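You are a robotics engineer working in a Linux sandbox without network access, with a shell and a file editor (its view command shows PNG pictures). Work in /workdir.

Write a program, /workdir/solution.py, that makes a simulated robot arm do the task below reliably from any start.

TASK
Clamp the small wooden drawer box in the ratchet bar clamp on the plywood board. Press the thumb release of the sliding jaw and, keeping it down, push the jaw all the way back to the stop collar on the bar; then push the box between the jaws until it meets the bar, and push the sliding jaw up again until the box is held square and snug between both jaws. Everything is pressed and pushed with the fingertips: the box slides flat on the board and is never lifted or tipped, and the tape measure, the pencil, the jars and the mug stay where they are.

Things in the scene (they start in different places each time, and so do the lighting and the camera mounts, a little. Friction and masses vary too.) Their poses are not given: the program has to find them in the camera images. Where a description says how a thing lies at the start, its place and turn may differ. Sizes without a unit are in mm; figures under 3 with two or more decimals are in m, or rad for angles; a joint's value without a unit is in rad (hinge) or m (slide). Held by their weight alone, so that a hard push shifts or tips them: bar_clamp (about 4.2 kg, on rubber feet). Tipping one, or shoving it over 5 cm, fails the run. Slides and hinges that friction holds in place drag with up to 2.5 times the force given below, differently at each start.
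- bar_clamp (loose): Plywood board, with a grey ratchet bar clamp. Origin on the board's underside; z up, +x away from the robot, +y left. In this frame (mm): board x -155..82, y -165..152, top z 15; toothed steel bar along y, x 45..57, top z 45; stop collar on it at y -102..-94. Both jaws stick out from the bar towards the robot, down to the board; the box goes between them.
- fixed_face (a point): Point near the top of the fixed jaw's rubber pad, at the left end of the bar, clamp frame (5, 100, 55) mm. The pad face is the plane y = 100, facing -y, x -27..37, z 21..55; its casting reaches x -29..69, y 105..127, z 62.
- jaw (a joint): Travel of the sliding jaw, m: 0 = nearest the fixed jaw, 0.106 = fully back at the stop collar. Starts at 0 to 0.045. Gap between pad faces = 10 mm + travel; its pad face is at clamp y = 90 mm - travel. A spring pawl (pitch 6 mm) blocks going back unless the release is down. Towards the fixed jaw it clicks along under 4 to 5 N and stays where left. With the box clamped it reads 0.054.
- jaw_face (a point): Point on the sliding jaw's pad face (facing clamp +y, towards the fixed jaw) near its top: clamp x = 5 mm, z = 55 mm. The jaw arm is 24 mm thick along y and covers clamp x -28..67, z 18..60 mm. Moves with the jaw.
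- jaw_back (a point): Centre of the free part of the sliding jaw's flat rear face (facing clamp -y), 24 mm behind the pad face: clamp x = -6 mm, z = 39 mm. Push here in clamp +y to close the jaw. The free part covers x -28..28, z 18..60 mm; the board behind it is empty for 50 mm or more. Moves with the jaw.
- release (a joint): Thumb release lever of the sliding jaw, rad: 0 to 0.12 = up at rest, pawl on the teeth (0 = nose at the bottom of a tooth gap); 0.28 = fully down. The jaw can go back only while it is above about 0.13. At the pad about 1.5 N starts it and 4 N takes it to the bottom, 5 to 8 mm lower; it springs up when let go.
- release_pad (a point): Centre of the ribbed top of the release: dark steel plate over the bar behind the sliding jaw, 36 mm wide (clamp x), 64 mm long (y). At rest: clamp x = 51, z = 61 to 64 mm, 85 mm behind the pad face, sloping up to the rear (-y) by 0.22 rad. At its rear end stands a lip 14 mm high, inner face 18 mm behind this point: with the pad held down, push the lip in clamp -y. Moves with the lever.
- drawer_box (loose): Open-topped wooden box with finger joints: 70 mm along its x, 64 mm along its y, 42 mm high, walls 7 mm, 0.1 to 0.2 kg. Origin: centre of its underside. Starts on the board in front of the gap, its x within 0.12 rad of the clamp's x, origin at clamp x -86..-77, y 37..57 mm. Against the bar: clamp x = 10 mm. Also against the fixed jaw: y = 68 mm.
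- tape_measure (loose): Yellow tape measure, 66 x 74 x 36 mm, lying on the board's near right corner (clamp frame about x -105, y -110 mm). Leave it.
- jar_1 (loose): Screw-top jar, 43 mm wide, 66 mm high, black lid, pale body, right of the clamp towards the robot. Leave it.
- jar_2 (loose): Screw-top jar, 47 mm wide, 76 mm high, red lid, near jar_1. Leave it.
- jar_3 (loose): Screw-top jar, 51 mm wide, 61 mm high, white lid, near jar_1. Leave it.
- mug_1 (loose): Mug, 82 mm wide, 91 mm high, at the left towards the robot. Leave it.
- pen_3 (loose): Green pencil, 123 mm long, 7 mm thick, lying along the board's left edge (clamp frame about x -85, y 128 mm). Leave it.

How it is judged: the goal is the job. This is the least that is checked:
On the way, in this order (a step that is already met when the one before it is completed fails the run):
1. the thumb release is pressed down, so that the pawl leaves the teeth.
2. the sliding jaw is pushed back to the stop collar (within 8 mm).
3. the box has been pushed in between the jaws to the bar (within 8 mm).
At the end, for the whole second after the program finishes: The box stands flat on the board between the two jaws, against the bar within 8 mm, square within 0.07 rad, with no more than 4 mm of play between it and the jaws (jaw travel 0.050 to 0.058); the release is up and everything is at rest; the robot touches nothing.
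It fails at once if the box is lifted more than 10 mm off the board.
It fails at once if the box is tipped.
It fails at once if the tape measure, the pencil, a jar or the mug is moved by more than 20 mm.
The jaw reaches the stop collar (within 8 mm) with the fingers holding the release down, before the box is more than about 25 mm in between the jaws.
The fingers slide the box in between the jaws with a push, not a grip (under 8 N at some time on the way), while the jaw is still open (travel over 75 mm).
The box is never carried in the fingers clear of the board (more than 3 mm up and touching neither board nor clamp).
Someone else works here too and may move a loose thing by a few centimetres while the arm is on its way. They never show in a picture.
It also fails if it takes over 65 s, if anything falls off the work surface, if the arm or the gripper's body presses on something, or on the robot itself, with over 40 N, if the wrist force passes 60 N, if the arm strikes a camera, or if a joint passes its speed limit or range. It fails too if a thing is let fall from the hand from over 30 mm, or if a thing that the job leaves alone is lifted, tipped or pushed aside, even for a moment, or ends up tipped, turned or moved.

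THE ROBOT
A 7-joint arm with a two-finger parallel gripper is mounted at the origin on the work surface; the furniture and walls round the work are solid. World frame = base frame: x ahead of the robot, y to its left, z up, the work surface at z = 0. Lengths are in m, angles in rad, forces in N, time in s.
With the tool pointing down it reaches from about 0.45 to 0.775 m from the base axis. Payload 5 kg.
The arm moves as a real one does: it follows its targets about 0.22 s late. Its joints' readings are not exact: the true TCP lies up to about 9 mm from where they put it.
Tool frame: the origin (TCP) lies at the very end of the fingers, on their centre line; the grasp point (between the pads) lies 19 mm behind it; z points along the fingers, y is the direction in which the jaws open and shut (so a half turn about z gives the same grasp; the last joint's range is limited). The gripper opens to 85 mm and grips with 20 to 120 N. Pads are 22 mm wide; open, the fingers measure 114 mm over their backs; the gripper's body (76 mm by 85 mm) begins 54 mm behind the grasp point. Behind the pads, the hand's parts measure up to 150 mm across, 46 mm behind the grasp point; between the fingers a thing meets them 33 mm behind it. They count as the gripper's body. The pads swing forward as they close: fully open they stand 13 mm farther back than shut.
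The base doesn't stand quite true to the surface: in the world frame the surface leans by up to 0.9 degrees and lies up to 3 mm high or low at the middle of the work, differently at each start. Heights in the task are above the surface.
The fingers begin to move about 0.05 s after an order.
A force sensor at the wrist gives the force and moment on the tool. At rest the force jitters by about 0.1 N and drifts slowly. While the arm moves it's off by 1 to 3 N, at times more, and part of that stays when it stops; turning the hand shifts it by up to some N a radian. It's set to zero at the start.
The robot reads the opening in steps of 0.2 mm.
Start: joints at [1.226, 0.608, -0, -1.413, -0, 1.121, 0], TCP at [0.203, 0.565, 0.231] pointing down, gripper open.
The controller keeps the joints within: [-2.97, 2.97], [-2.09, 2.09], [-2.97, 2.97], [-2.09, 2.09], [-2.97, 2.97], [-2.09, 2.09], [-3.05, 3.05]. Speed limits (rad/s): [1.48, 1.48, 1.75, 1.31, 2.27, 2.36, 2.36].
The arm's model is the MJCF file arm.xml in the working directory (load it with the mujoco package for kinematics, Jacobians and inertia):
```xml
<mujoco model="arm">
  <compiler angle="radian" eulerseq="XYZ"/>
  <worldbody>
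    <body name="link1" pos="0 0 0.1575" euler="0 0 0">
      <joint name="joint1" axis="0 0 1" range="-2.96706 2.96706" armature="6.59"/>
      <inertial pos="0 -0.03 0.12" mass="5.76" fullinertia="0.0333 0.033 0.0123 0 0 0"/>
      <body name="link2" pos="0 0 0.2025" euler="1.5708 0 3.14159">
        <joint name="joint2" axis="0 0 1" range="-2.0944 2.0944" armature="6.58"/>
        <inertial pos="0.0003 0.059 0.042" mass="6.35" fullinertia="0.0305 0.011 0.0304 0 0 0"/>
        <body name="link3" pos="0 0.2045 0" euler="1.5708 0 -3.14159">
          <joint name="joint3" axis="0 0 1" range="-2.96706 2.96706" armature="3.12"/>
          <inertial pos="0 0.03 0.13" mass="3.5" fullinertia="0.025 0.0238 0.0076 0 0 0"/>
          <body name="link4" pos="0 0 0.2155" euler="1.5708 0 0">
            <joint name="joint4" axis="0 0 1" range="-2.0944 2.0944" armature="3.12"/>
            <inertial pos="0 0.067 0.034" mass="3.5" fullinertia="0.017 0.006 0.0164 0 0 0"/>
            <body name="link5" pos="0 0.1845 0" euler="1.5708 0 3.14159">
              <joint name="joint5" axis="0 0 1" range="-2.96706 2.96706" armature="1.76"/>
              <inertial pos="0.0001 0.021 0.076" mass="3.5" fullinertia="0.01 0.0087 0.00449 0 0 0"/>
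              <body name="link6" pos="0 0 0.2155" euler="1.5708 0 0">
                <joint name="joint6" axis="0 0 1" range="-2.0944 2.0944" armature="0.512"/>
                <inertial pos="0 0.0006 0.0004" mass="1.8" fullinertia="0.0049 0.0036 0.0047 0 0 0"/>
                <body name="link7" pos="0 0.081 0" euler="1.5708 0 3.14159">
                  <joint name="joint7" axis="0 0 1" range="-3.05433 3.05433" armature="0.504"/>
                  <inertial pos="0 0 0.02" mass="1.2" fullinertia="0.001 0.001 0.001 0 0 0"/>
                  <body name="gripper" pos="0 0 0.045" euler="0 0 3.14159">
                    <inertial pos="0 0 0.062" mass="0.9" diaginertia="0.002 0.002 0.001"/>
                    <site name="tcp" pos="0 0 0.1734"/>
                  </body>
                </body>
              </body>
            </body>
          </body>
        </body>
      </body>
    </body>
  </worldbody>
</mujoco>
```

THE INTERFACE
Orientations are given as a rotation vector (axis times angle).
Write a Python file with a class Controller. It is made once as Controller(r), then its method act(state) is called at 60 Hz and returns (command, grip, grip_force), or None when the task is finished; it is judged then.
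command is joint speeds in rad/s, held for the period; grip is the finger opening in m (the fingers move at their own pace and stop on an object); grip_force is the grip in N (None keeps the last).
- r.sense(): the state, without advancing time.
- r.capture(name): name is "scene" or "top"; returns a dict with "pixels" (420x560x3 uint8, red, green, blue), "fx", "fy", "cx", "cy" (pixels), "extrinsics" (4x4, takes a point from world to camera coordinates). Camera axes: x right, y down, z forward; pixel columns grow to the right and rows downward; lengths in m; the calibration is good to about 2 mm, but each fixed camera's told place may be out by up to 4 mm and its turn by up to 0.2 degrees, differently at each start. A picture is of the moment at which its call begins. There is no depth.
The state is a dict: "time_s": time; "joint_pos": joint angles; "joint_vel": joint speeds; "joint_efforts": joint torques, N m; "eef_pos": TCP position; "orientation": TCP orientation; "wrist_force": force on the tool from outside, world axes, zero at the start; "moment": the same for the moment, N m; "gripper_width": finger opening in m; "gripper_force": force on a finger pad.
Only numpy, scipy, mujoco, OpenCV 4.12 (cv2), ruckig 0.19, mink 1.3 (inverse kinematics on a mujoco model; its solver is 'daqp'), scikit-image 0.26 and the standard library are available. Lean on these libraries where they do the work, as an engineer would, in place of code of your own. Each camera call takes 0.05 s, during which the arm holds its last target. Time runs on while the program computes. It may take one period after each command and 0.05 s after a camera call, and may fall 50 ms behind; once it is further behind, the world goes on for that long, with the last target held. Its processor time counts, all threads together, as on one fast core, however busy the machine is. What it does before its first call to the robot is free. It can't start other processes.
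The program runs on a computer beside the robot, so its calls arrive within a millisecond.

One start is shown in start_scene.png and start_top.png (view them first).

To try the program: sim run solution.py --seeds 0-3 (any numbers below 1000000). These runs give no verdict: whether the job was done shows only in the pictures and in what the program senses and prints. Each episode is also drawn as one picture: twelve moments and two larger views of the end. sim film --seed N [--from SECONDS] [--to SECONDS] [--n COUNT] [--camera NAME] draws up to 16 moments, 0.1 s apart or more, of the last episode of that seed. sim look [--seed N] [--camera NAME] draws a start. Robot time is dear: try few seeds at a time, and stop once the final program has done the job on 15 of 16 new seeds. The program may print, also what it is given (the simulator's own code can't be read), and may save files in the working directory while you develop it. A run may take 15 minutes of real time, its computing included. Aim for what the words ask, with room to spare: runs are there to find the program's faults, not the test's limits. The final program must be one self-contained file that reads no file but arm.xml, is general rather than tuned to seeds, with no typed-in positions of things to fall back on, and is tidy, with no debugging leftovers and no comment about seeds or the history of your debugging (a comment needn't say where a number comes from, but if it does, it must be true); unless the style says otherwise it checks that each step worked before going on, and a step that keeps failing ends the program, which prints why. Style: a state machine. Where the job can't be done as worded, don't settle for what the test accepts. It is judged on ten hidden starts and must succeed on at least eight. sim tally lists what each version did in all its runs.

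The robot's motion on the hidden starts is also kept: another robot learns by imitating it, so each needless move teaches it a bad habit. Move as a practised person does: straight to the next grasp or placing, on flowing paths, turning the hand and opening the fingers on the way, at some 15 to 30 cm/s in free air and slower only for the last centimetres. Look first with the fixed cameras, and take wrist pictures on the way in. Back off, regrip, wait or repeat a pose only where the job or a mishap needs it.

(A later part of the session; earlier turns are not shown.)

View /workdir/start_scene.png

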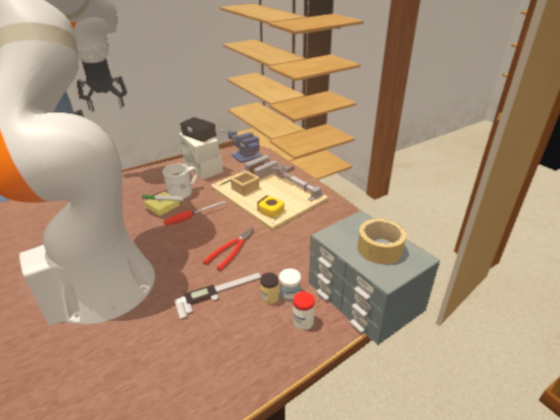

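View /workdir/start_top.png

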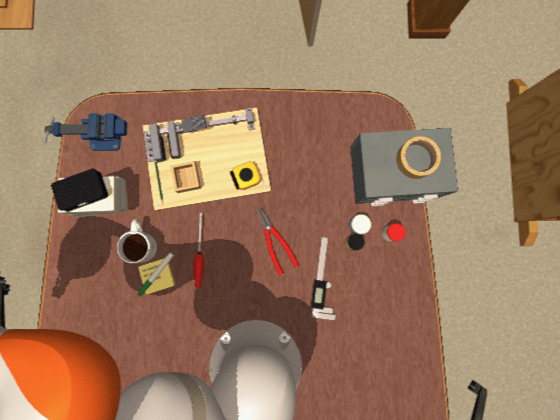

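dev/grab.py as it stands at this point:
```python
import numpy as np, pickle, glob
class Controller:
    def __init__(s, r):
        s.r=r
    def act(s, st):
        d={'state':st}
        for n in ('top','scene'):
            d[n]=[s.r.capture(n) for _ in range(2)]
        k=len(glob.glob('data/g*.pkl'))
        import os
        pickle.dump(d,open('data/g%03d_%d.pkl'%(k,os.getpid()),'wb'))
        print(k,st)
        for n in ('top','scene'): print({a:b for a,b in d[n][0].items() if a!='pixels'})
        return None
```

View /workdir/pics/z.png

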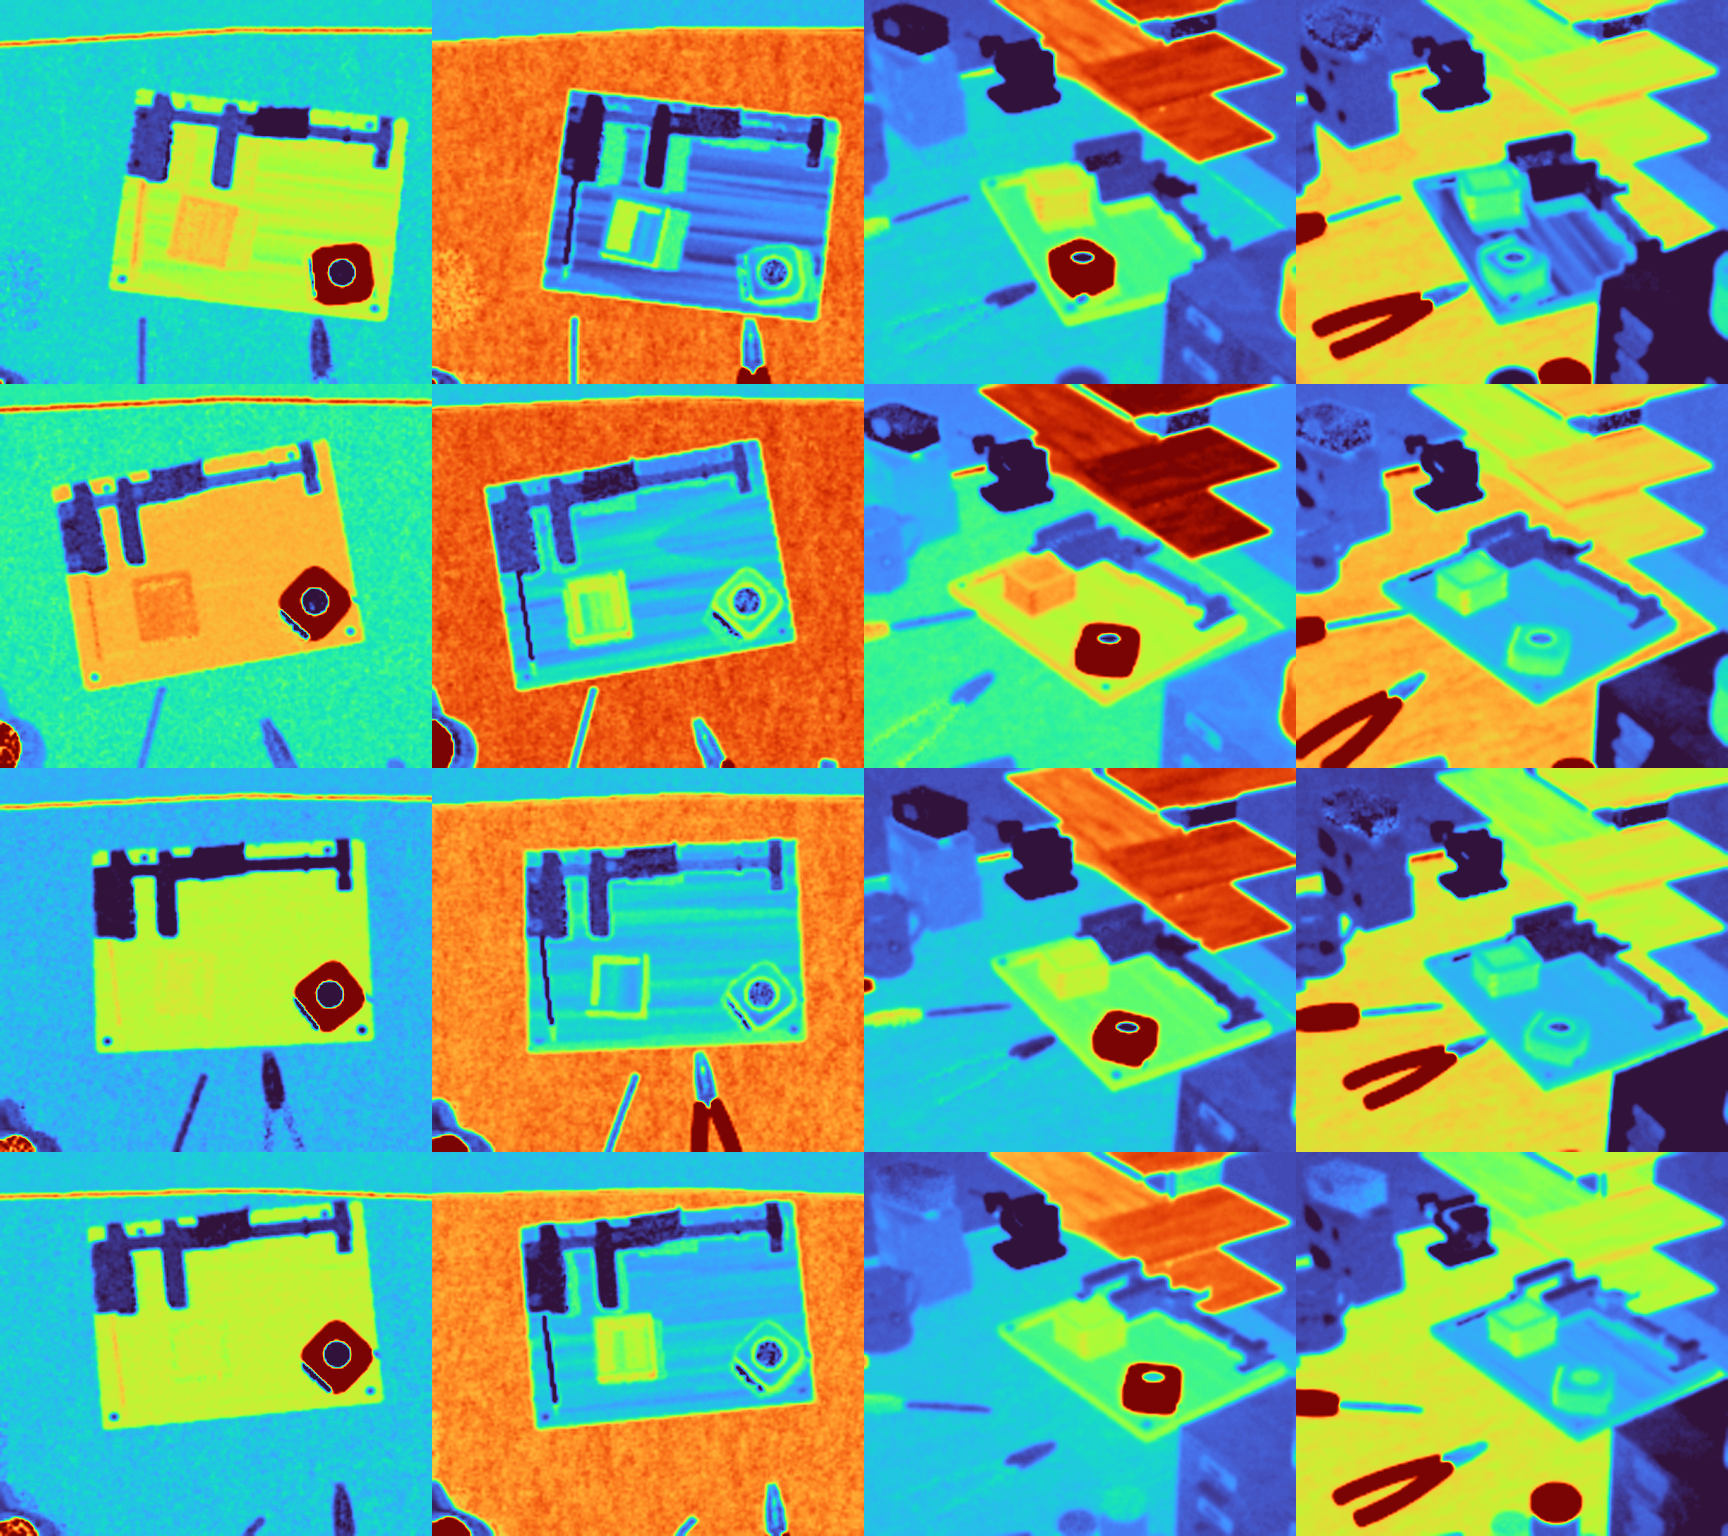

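```bash
cd /workdir; sim run dev/grab.py --seeds 4-11 >/dev/null; cat > dev/vis.py <<'E'
import cv2
import numpy as np
cv2.setNumThreads(1)
MM = 1e-3
BOARD_X, BOARD_Y, BOARD_TOP = (-155 * MM, 82 * MM), (-165 * MM, 152 * MM), 15 * MM


def turn(yaw):
    c, s = np.cos(yaw), np.sin(yaw)
    return np.array([[c, -s, 0], [s, c, 0], [0, 0, 1]])


def place(pose, point):
    """A point given in the frame with planar pose (x, y, yaw), in the parent frame."""
    return np.asarray(point) @ turn(pose[2]).T + [pose[0], pose[1], 0]


def outline(xs, ys, z):
    """The four edges of a level rectangle: -y side, +x side, +y side, -x side."""
    corners = [(xs[0], ys[0], z), (xs[1], ys[0], z), (xs[1], ys[1], z), (xs[0], ys[1], z)]
    return [(corners[i], corners[(i + 1) % 4]) for i in range(4)]


def block_edges(xs, ys, zs, eye):
    """The edges of an upright block that show from a point above it."""
    facing = [eye[1] < ys[0], eye[0] > xs[1], eye[1] > ys[1], eye[0] < xs[0]]
    top, bottom = outline(xs, ys, zs[1]), outline(xs, ys, zs[0])
    uprights = [(top[i][0], bottom[i][0]) for i in range(4) if facing[i] or facing[i - 1]]
    return top + [bottom[i] for i in range(4) if facing[i]] + uprights


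class View:
    def __init__(self, shot):
        self.pixels = shot["pixels"].astype(np.float32)
        lens = np.array([[shot["fx"], 0, shot["cx"]], [0, shot["fy"], shot["cy"]], [0, 0, 1]])
        self.matrix = lens @ shot["extrinsics"][:3]
        self.eye = np.linalg.inv(shot["extrinsics"])[:3, 3]
        self._gradients = {}

    def gradients(self, blur):
        if blur not in self._gradients:
            r, g, b = cv2.split(cv2.log(cv2.GaussianBlur(self.pixels, (0, 0), blur) + 40))
            channels = cv2.merge([g, 3 * (r - g), 3 * (g - b)])
            self._gradients[blur] = [cv2.Sobel(channels, -1, dx, 1 - dx, ksize=1) for dx in (1, 0)]
        return self._gradients[blur]

    def eye_in(self, pose):
        return (self.eye - [pose[0], pose[1], 0]) @ turn(pose[2])

    def project(self, frame, poses, points):
        m = self.matrix[:, :3] @ turn(frame[2])
        origin = self.matrix @ [frame[0], frame[1], 0, 1]
        c, s = np.cos(poses[:, 2:]), np.sin(poses[:, 2:])
        x = c * points[:, 0] - s * points[:, 1] + poses[:, :1]
        y = s * points[:, 0] + c * points[:, 1] + poses[:, 1:2]
        u, v, w = (m[i, 0] * x + m[i, 1] * y + (m[i, 2] * points[:, 2] + origin[i]) for i in range(3))
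        return (u / w).astype(np.float32), (v / w).astype(np.float32)

    def match(self, frame, poses, edges, blur, samples=6):
        edges = np.asarray(edges)
        u, v = self.project(frame, poses, edges.reshape(-1, 3))
        du, dv = u[:, 1::2] - u[:, ::2], v[:, 1::2] - v[:, ::2]
        along = (np.arange(samples, dtype=np.float32) + 0.75) / (samples + 0.5)
        u = (u[:, ::2, None] + du[..., None] * along).reshape(len(poses), -1)
        v = (v[:, ::2, None] + dv[..., None] * along).reshape(len(poses), -1)
        gx, gy = (cv2.resize(cv2.remap(g, u, v, cv2.INTER_LINEAR), (len(edges), len(poses)), interpolation=cv2.INTER_AREA) for g in self.gradients(blur))
        length = np.hypot(du, dv)
        across = (gx * dv[..., None] - gy * du[..., None]) / length[..., None]
        strength = np.sqrt(np.sqrt((across ** 2).sum(-1)))
        weight = length.mean(0)
        return strength @ weight / weight.sum()

    def fit(self, frame, edges, guess, reach, step, samples=6, blur=0.7):
        pose, reach, step = np.array(guess, float), np.array(reach), np.array(step, float)
        for _ in range(4):
            axes = [np.arange(-n, n + 1) * d for n, d in zip(np.round(reach / step), step)]
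            poses = pose + np.stack(np.meshgrid(*axes), -1).reshape(-1, 3)
            scores = self.match(frame, poses, edges, blur, samples)
            pose, blur = poses[scores.argmax()], 0.7
            reach, step = np.minimum(reach, step), step / 2
        return pose, scores.max()

WORLD = np.zeros(3)

def split(edges, n):
    out=[]
    for a,b in np.asarray(edges):
        k=max(1,int(round(np.linalg.norm(b-a)/n)))
        out+=[(a+(b-a)*i/k,a+(b-a)*(i+1)/k) for i in range(k)]
    return out

def board_edges(eye):
    e=outline(BOARD_X,BOARD_Y,BOARD_TOP)
    if eye[2]<1:
        b=outline(BOARD_X,BOARD_Y,0)
        e=[e[0],e[2],e[3],b[0],b[3]]
    return split(e,0.09)

def box_edges(eye):
    z=BOARD_TOP+42*MM
    return block_edges((-.035,.035),(-.032,.032),(BOARD_TOP,z),eye)+outline((-.028,.028),(-.025,.025),z)

def jaw_edges(eye):
    return block_edges((-.028,.040),(.066,.086),(.018,.060),eye)

def find_board(view):
    cell=3*MM
    xs,ys=np.arange(0.25,1.0,cell),np.arange(-0.6,0.6,cell)
    grid=np.stack(np.meshgrid(xs,ys,[BOARD_TOP]),-1).reshape(-1,3)
    u,v=view.project(WORLD,np.zeros((1,3)),grid)
    flat=cv2.remap(view.pixels,u.reshape(len(ys),-1),v.reshape(len(ys),-1),cv2.INTER_LINEAR)
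    r,g,b=cv2.split(cv2.log(cv2.GaussianBlur(flat,(0,0),1)+5))
    mask=((g-b>0.24)&(g-b>r-g+0.04)).astype(np.uint8)
    mask=cv2.morphologyEx(mask,cv2.MORPH_OPEN,np.ones((3,3)))
    mask=cv2.morphologyEx(mask,cv2.MORPH_CLOSE,np.ones((11,11)))
    best=None
    for c in cv2.findContours(mask,cv2.RETR_EXTERNAL,cv2.CHAIN_APPROX_SIMPLE)[0]:
        centre,size,ang=cv2.minAreaRect(c)
        err=np.abs(np.sort(size)*cell-[np.ptp(BOARD_X),np.ptp(BOARD_Y)]).max()
        if best is None or err<best[0]:
            yaw=np.radians(ang+(90 if size[0]>size[1] else 0))
            yaw=(yaw+np.pi/2)%np.pi-np.pi/2
            p=np.array([xs[0],ys[0]])+np.array(centre)*cell-(turn(yaw)@[np.mean(BOARD_X),np.mean(BOARD_Y),0])[:2]
            best=err,np.r_[p,yaw]
    return best
E
cat > dev/tv.py <<'E'
import pickle,glob,time,sys
sys.path.insert(0,'dev')
from vis import *
np.set_printoptions(precision=1,suppress=True,linewidth=200)
S=np.array([1e3,1e3,1e3])
T=[]
def draw(v,items,c):
    k=5;u,w=v.project(c,np.zeros((1,3)),np.array([[-.03,0,.02]]));u0=int(u[0,0])-72;v0=int(w[0,0])-58
    im=cv2.resize(v.pixels[v0:v0+110,u0:u0+140].astype(np.uint8),None,fx=k,fy=k,interpolation=cv2.INTER_CUBIC)
    for fr,p,e in items:
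        u,w=v.project(fr,p[None],np.array(e).reshape(-1,3));P=np.stack([(u[0]-u0+.5)*k-.5,(w[0]-v0+.5)*k-.5],1).reshape(-1,2,2)
        for a,b in P: cv2.line(im,tuple((a*16).astype(int)),tuple((b*16).astype(int)),(0,0,255),1,cv2.LINE_AA,4)
    return im
for f in sorted(glob.glob('data/g*.pkl')):
    d=pickle.load(open(f,'rb'));t=time.time()
    top,sc=View(d['top'][0]),View(d['scene'][0])
    err,p0=find_board(top);t1=time.time()-t
    out=[];res=[]
    for v in (top,sc):
        eye=v.eye_in(p0)
        c,s=v.fit(WORLD,board_edges(eye),p0,(.018,.018,.04),(.003,.003,.02))
        t=time.time();b,sb=v.fit(c,box_edges(eye),(-.08,.047,0),(.048,.048,.3),(.004,.004,.1));t2=time.time()-t
        j,sj=v.fit(c,jaw_edges(eye),(0,-.053,0),(0,.056,0),(1,.002,1))
        res.append((c,b,j,s,sb,sj))
        out.append(draw(v,[(WORLD,c,board_edges(eye)),(c,b,box_edges(eye)),(c,j,jaw_edges(eye))],c))
    a,b=res
    print('%.0f'%(err*1e3),a[0]*S,(a[0]-p0)*S,'dsc',(b[0]-a[0])*S,'box',a[1]*S,(b[1]-a[1])*S,'jaw %.1f %.1f'%(-a[2][1]*1e3,-b[2][1]*1e3),np.array(a[3:]+b[3:])*100,'%.3f %.3f'%(t1,t2))
    T.append(np.hstack(out))
cv2.imwrite('pics/z.png',np.vstack(T[:3])[:,:,::-1])
E
python3 dev/tv.py
```

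View /workdir/pics/z.png

```text
7 [ 580.4   14.9 -147.9] [0.  0.4 2.5] dsc [-3.  16.9  7.5] box [ -80.5   50.  -125. ] [  2.5  -1.5 -12.5] jaw 37.5 49.5 [83.3 55.5 69.8 46.4 44.8 52.5] 0.011 0.011
4 [589.6  77.3 159.1] [ 0.4 -0.4  2.5] dsc [ 4.5 -4.5  0. ] box [-84.5  45.5 -25. ] [ 3.5  1.  50. ] jaw 5.5 6.5 [83.9 51.3 72.9 54.8 46.6 44. ] 0.006 0.010
1 [607.7  56.5  31.1] [0.  0.  2.5] dsc [ -1.9  -1.9 -10. ] box [-92.   41.  -87.5] [ 12.5  16.  -12.5] jaw 11.5 8.2 [75.8 53.9 71.6 55.9 45.  51. ] 0.004 0.013
4 [643.   69.3 106.8] [0.4 0.4 2.5] dsc [  2.2  -0.4 -25. ] box [-85.   33.5   0. ] [ 9. 17. 75.] jaw 20.7 10.7 [77.  55.8 67.9 50.5 42.7 41.4] 0.004 0.010
4 [632.9  95.9  -7.5] [0.  1.1 2.5] dsc [ 2.3  5.3 12.5] box [-80.5  41.   50. ] [  1.5   5.  -75. ] jaw 15.5 17.2 [90.7 62.  74.4 56.7 48.4 48.4] 0.005 0.011
4 [554.7 -21.7 -80.8] [ 0.4 -0.4 -2.5] dsc [2.2 9.8 7.5] box [ -91.    39.  -112.5] [  6.   -3.  -37.5] jaw 16.0 23.8 [91.3 51.2 72.1 50.4 53.5 52.9] 0.004 0.011
2 [630.1 -12.3 -44.4] [0.4 0.4 0. ] dsc [  2.2   4.9 -15. ] box [-84.5  45.5 -62.5] [  8.5   6.5 -12.5] jaw 2.5 2.2 [74.9 51.3 68.7 42.7 44.9 45.5] 0.004 0.011
4 [ 638.2  -69.  -179.9] [0. 0. 0.] dsc [-0.4 13.9  7.5] box [-79.5  39.5  87.5] [  2. -12. -50.] jaw 14.8 27.5 [81.1 50.  73.1 41.  51.  48.2] 0.005 0.012
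1 [577.5  79.6 111.3] [ 0.7  0.4 -2.5] dsc [-2.2 -3.8  2.5] box [-83.5  40.  -50. ] [ 3.5  0.  37.5] jaw 13.5 15.0 [80.3 51.8 68.2 56.4 42.8 45.5] 0.004 0.011
2 [ 632.2   32.2 -133. ] [0.  0.  2.5] dsc [5.3 8.2 0. ] box [-83.  44.  75.] [  2.5   3.  -50. ] jaw 5.2 8.8 [77.6 46.8 63.6 44.5 40.  43.3] 0.004 0.012
4 [637.6  58.5  99. ] [0.4 0.  2.5] dsc [-4.9  3.4 -7.5] box [-87.   54.5 100. ] [14.5  5.  12.5] jaw 13.0 13.5 [88.8 57.4 75.4 59.3 51.3 49.6] 0.004 0.012
5 [569.9  74.4 -15. ] [ 0.  -0.4  2.5] dsc [  4.9   0.  -12.5] box [-84.5  46.5 112.5] [  4.   9. -50.] jaw 11.0 12.0 [89.5 64.6 70.3 54.2 47.3 48.2] 0.005 0.012
```

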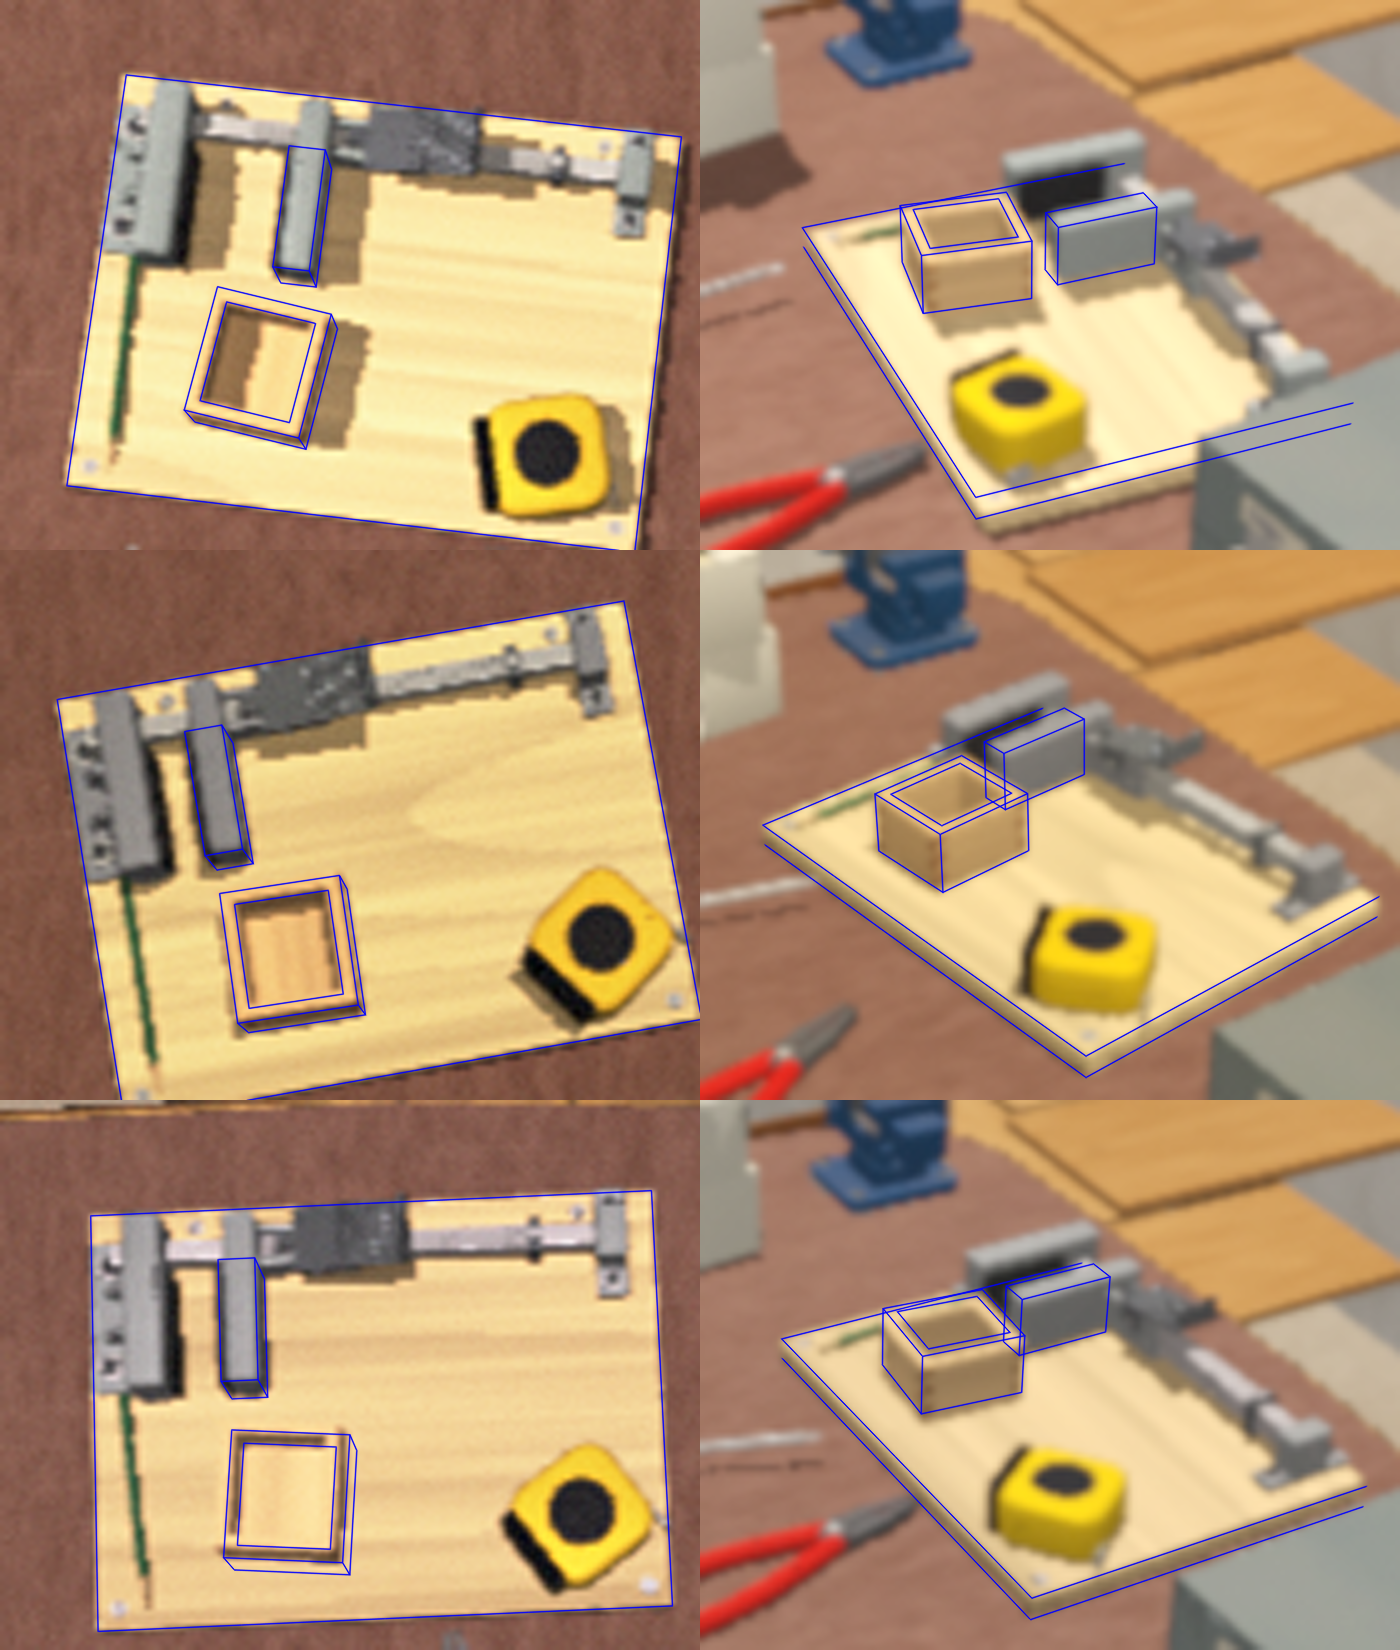

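```bash
cd /workdir; python3 - <<'E'
s=open('dev/vis.py').read()
a=s.index('def block_edges');b=s.index('class View')
s=s[:a]+'''def block(xs, ys, zs, eye):
    """Edges of an upright block seen from `eye`: (far top, near top, feet, sides), with the block or its top on their left."""
    facing = [eye[1] < ys[0], eye[0] > xs[1], eye[1] > ys[1], eye[0] < xs[0]]
    top, bottom = outline(xs, ys, zs[1]), outline(xs, ys, zs[0])
    far = [top[i] for i in range(4) if not facing[i]]
    near = [top[i] for i in range(4) if facing[i]]
    feet = [bottom[i] for i in range(4) if facing[i]]
    sides = [(top[i][0], bottom[i][0])[::1 if facing[i] else -1] for i in range(4) if facing[i] != facing[i - 1]]
    return far, near, feet, sides


def model(*groups, piece=0.08):
    edges, cues = [], []
    for group, cue in groups:
        for a, b in group:
            ends = np.linspace(a, b, 1 + max(1, round(np.linalg.norm(np.subtract(b, a)) / piece)))
            edges += list(zip(ends, ends[1:]))
            cues += [cue] * (len(ends) - 1)
    return np.array(edges), np.array(cues, np.float32)


'''+s[b:]
s=s.replace("[g, 3 * (r - g), 3 * (g - b)]","[g, r - g, g - b]").replace("edges = np.asarray(edges)\n        u","edges, cues = edges\n        u")
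s=s.replace("strength = np.sqrt(np.sqrt((across ** 2).sum(-1)))","contrast = (across * cues).sum(-1)\n        strength = contrast / np.sqrt(np.abs(contrast) + 0.05)")
a=s.index('def split');b=s.index('def find_board')
s=s[:a]+'''def board_edges(eye):
    far, near, feet, _ = block(BOARD_X, BOARD_Y, (0, BOARD_TOP), eye)
    if eye[2]>1: return model((far+near,(1,-2,1)))
    jf, jn, _, js = block((-.029,.069),(.105,.127),(BOARD_TOP,.062),eye)
    return model((far+feet,(0.2,-3,2)),(near,(0.5,0,0)),(jf,(0,-2,-2)))

def box_edges(eye):
    z=BOARD_TOP+42*MM
    far,near,feet,sides=block((-.035,.035),(-.032,.032),(BOARD_TOP,z),eye)
    return model((far,(0.3,2,3)),(near,(1,0,0)),(feet+sides,(-0.3,2,3)),(outline((-.028,.028),(-.025,.025),z),(-1,0,0)))

def jaw_edges(eye):
    far,near,feet,sides=block((-.028,.040),(.066,.085),(.018,.060),eye)
    along=lambda E:[e for e in E if e[0][1]==e[1][1]]
    return model((along(far+feet),(0,0,-3)),(along(near),(1,0,0)))

'''+s[b:]
open('dev/vis.py','w').write(s)
t=open('dev/tv.py').read().replace("np.array(e).reshape","e[0].reshape")
open('dev/tv.py','w').write(t)
E
python3 dev/tv.py
```

View /workdir/pics/z.png

```text
7 [ 580.4   14.9 -147.9] [0.  0.4 2.5] dsc [-4.5  1.5  0. ] box [-80.   52.  -87.5] [  0.    2.5 -50. ] jaw 36.8 36.5 [88.1 46.9 67.9 34.4 35.7 29.7] 0.010 0.013
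4 [589.6  77.3 159.1] [ 0.4 -0.4  2.5] dsc [  6.4  -6.8 -10. ] box [-82.   46.  -12.5] [ -2.    1.5 -12.5] jaw 4.2 3.5 [88.  40.5 66.1 41.7 39.7 29. ] 0.006 0.011
1 [607.7  56.5  31.1] [0.  0.  2.5] dsc [-0.8  3.4 10. ] box [-85.   46.5 -87.5] [ -1.  -3. -25.] jaw 10.2 13.0 [79.  34.1 67.8 37.7 38.5 31.4] 0.005 0.011
4 [643.   69.3 106.8] [0.4 0.4 2.5] dsc [  2.6   6.4 -10. ] box [-77.  42. -25.] [-0.5  3.  25. ] jaw 20.0 16.5 [81.4 40.  62.6 30.1 36.6 37. ] 0.004 0.012
4 [632.9  95.9  -5. ] [0.  1.1 5. ] dsc [3.4 4.1 5. ] box [-79.   47.5  50. ] [ -1.5  -1.  -37.5] jaw 14.5 14.8 [95.  45.8 74.7 43.5 43.1 43.3] 0.004 0.010
4 [554.7 -21.7 -80.8] [ 0.4 -0.4 -2.5] dsc [3.  0.4 0. ] box [ -84.   45. -125.] [-2.5 -0.5  0. ] jaw 14.8 14.8 [95.1 36.7 67.2 39.  45.2 31.1] 0.004 0.011
2 [630.1 -12.3 -44.4] [0.4 0.4 0. ] dsc [ 3.7  6.  -5. ] box [-76.   50.5 -50. ] [-1.   0.5  0. ] jaw 1.5 2.0 [78.1 29.6 63.7 31.4 39.2 37. ] 0.004 0.011
4 [ 638.2  -69.  -179.9] [0. 0. 0.] dsc [ -2.3   2.3 -12.5] box [-79.5  39.5  87.5] [ 1. -2.  0.] jaw 14.0 14.0 [85.5 34.6 63.7 30.6 45.7 39. ] 0.005 0.012
1 [577.5  79.6 108.8] [ 0.7  0.4 -5. ] dsc [-1.1 -4.1  7.5] box [-83.5  39.5 -37.5] [ -0.5  -1.5 -50. ] jaw 12.5 15.8 [83.5 44.4 64.3 40.6 36.2 28.1] 0.006 0.011
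2 [ 632.2   32.2 -133. ] [0.  0.  2.5] dsc [6.  7.1 7.5] box [-82.5  45.   87.5] [  0.5   1.5 -37.5] jaw 4.2 6.2 [81.6 32.8 59.2 33.9 34.3 32.3] 0.006 0.011
4 [637.6  58.5  99. ] [0.4 0.  2.5] dsc [-4.1  4.9 -5. ] box [-78.  57.  75.] [-1.5 -2.  25. ] jaw 11.7 13.5 [93.5 37.7 70.9 38.9 46.1 33. ] 0.005 0.011
5 [570.3  74.4 -15. ] [ 0.4 -0.4  2.5] dsc [ 5.6  0.8 -2.5] box [-79.  54. 100.] [-2.5 -0.5 12.5] jaw 10.0 11.0 [93.2 31.7 69.2 43.3 37.  40.6] 0.004 0.012
```

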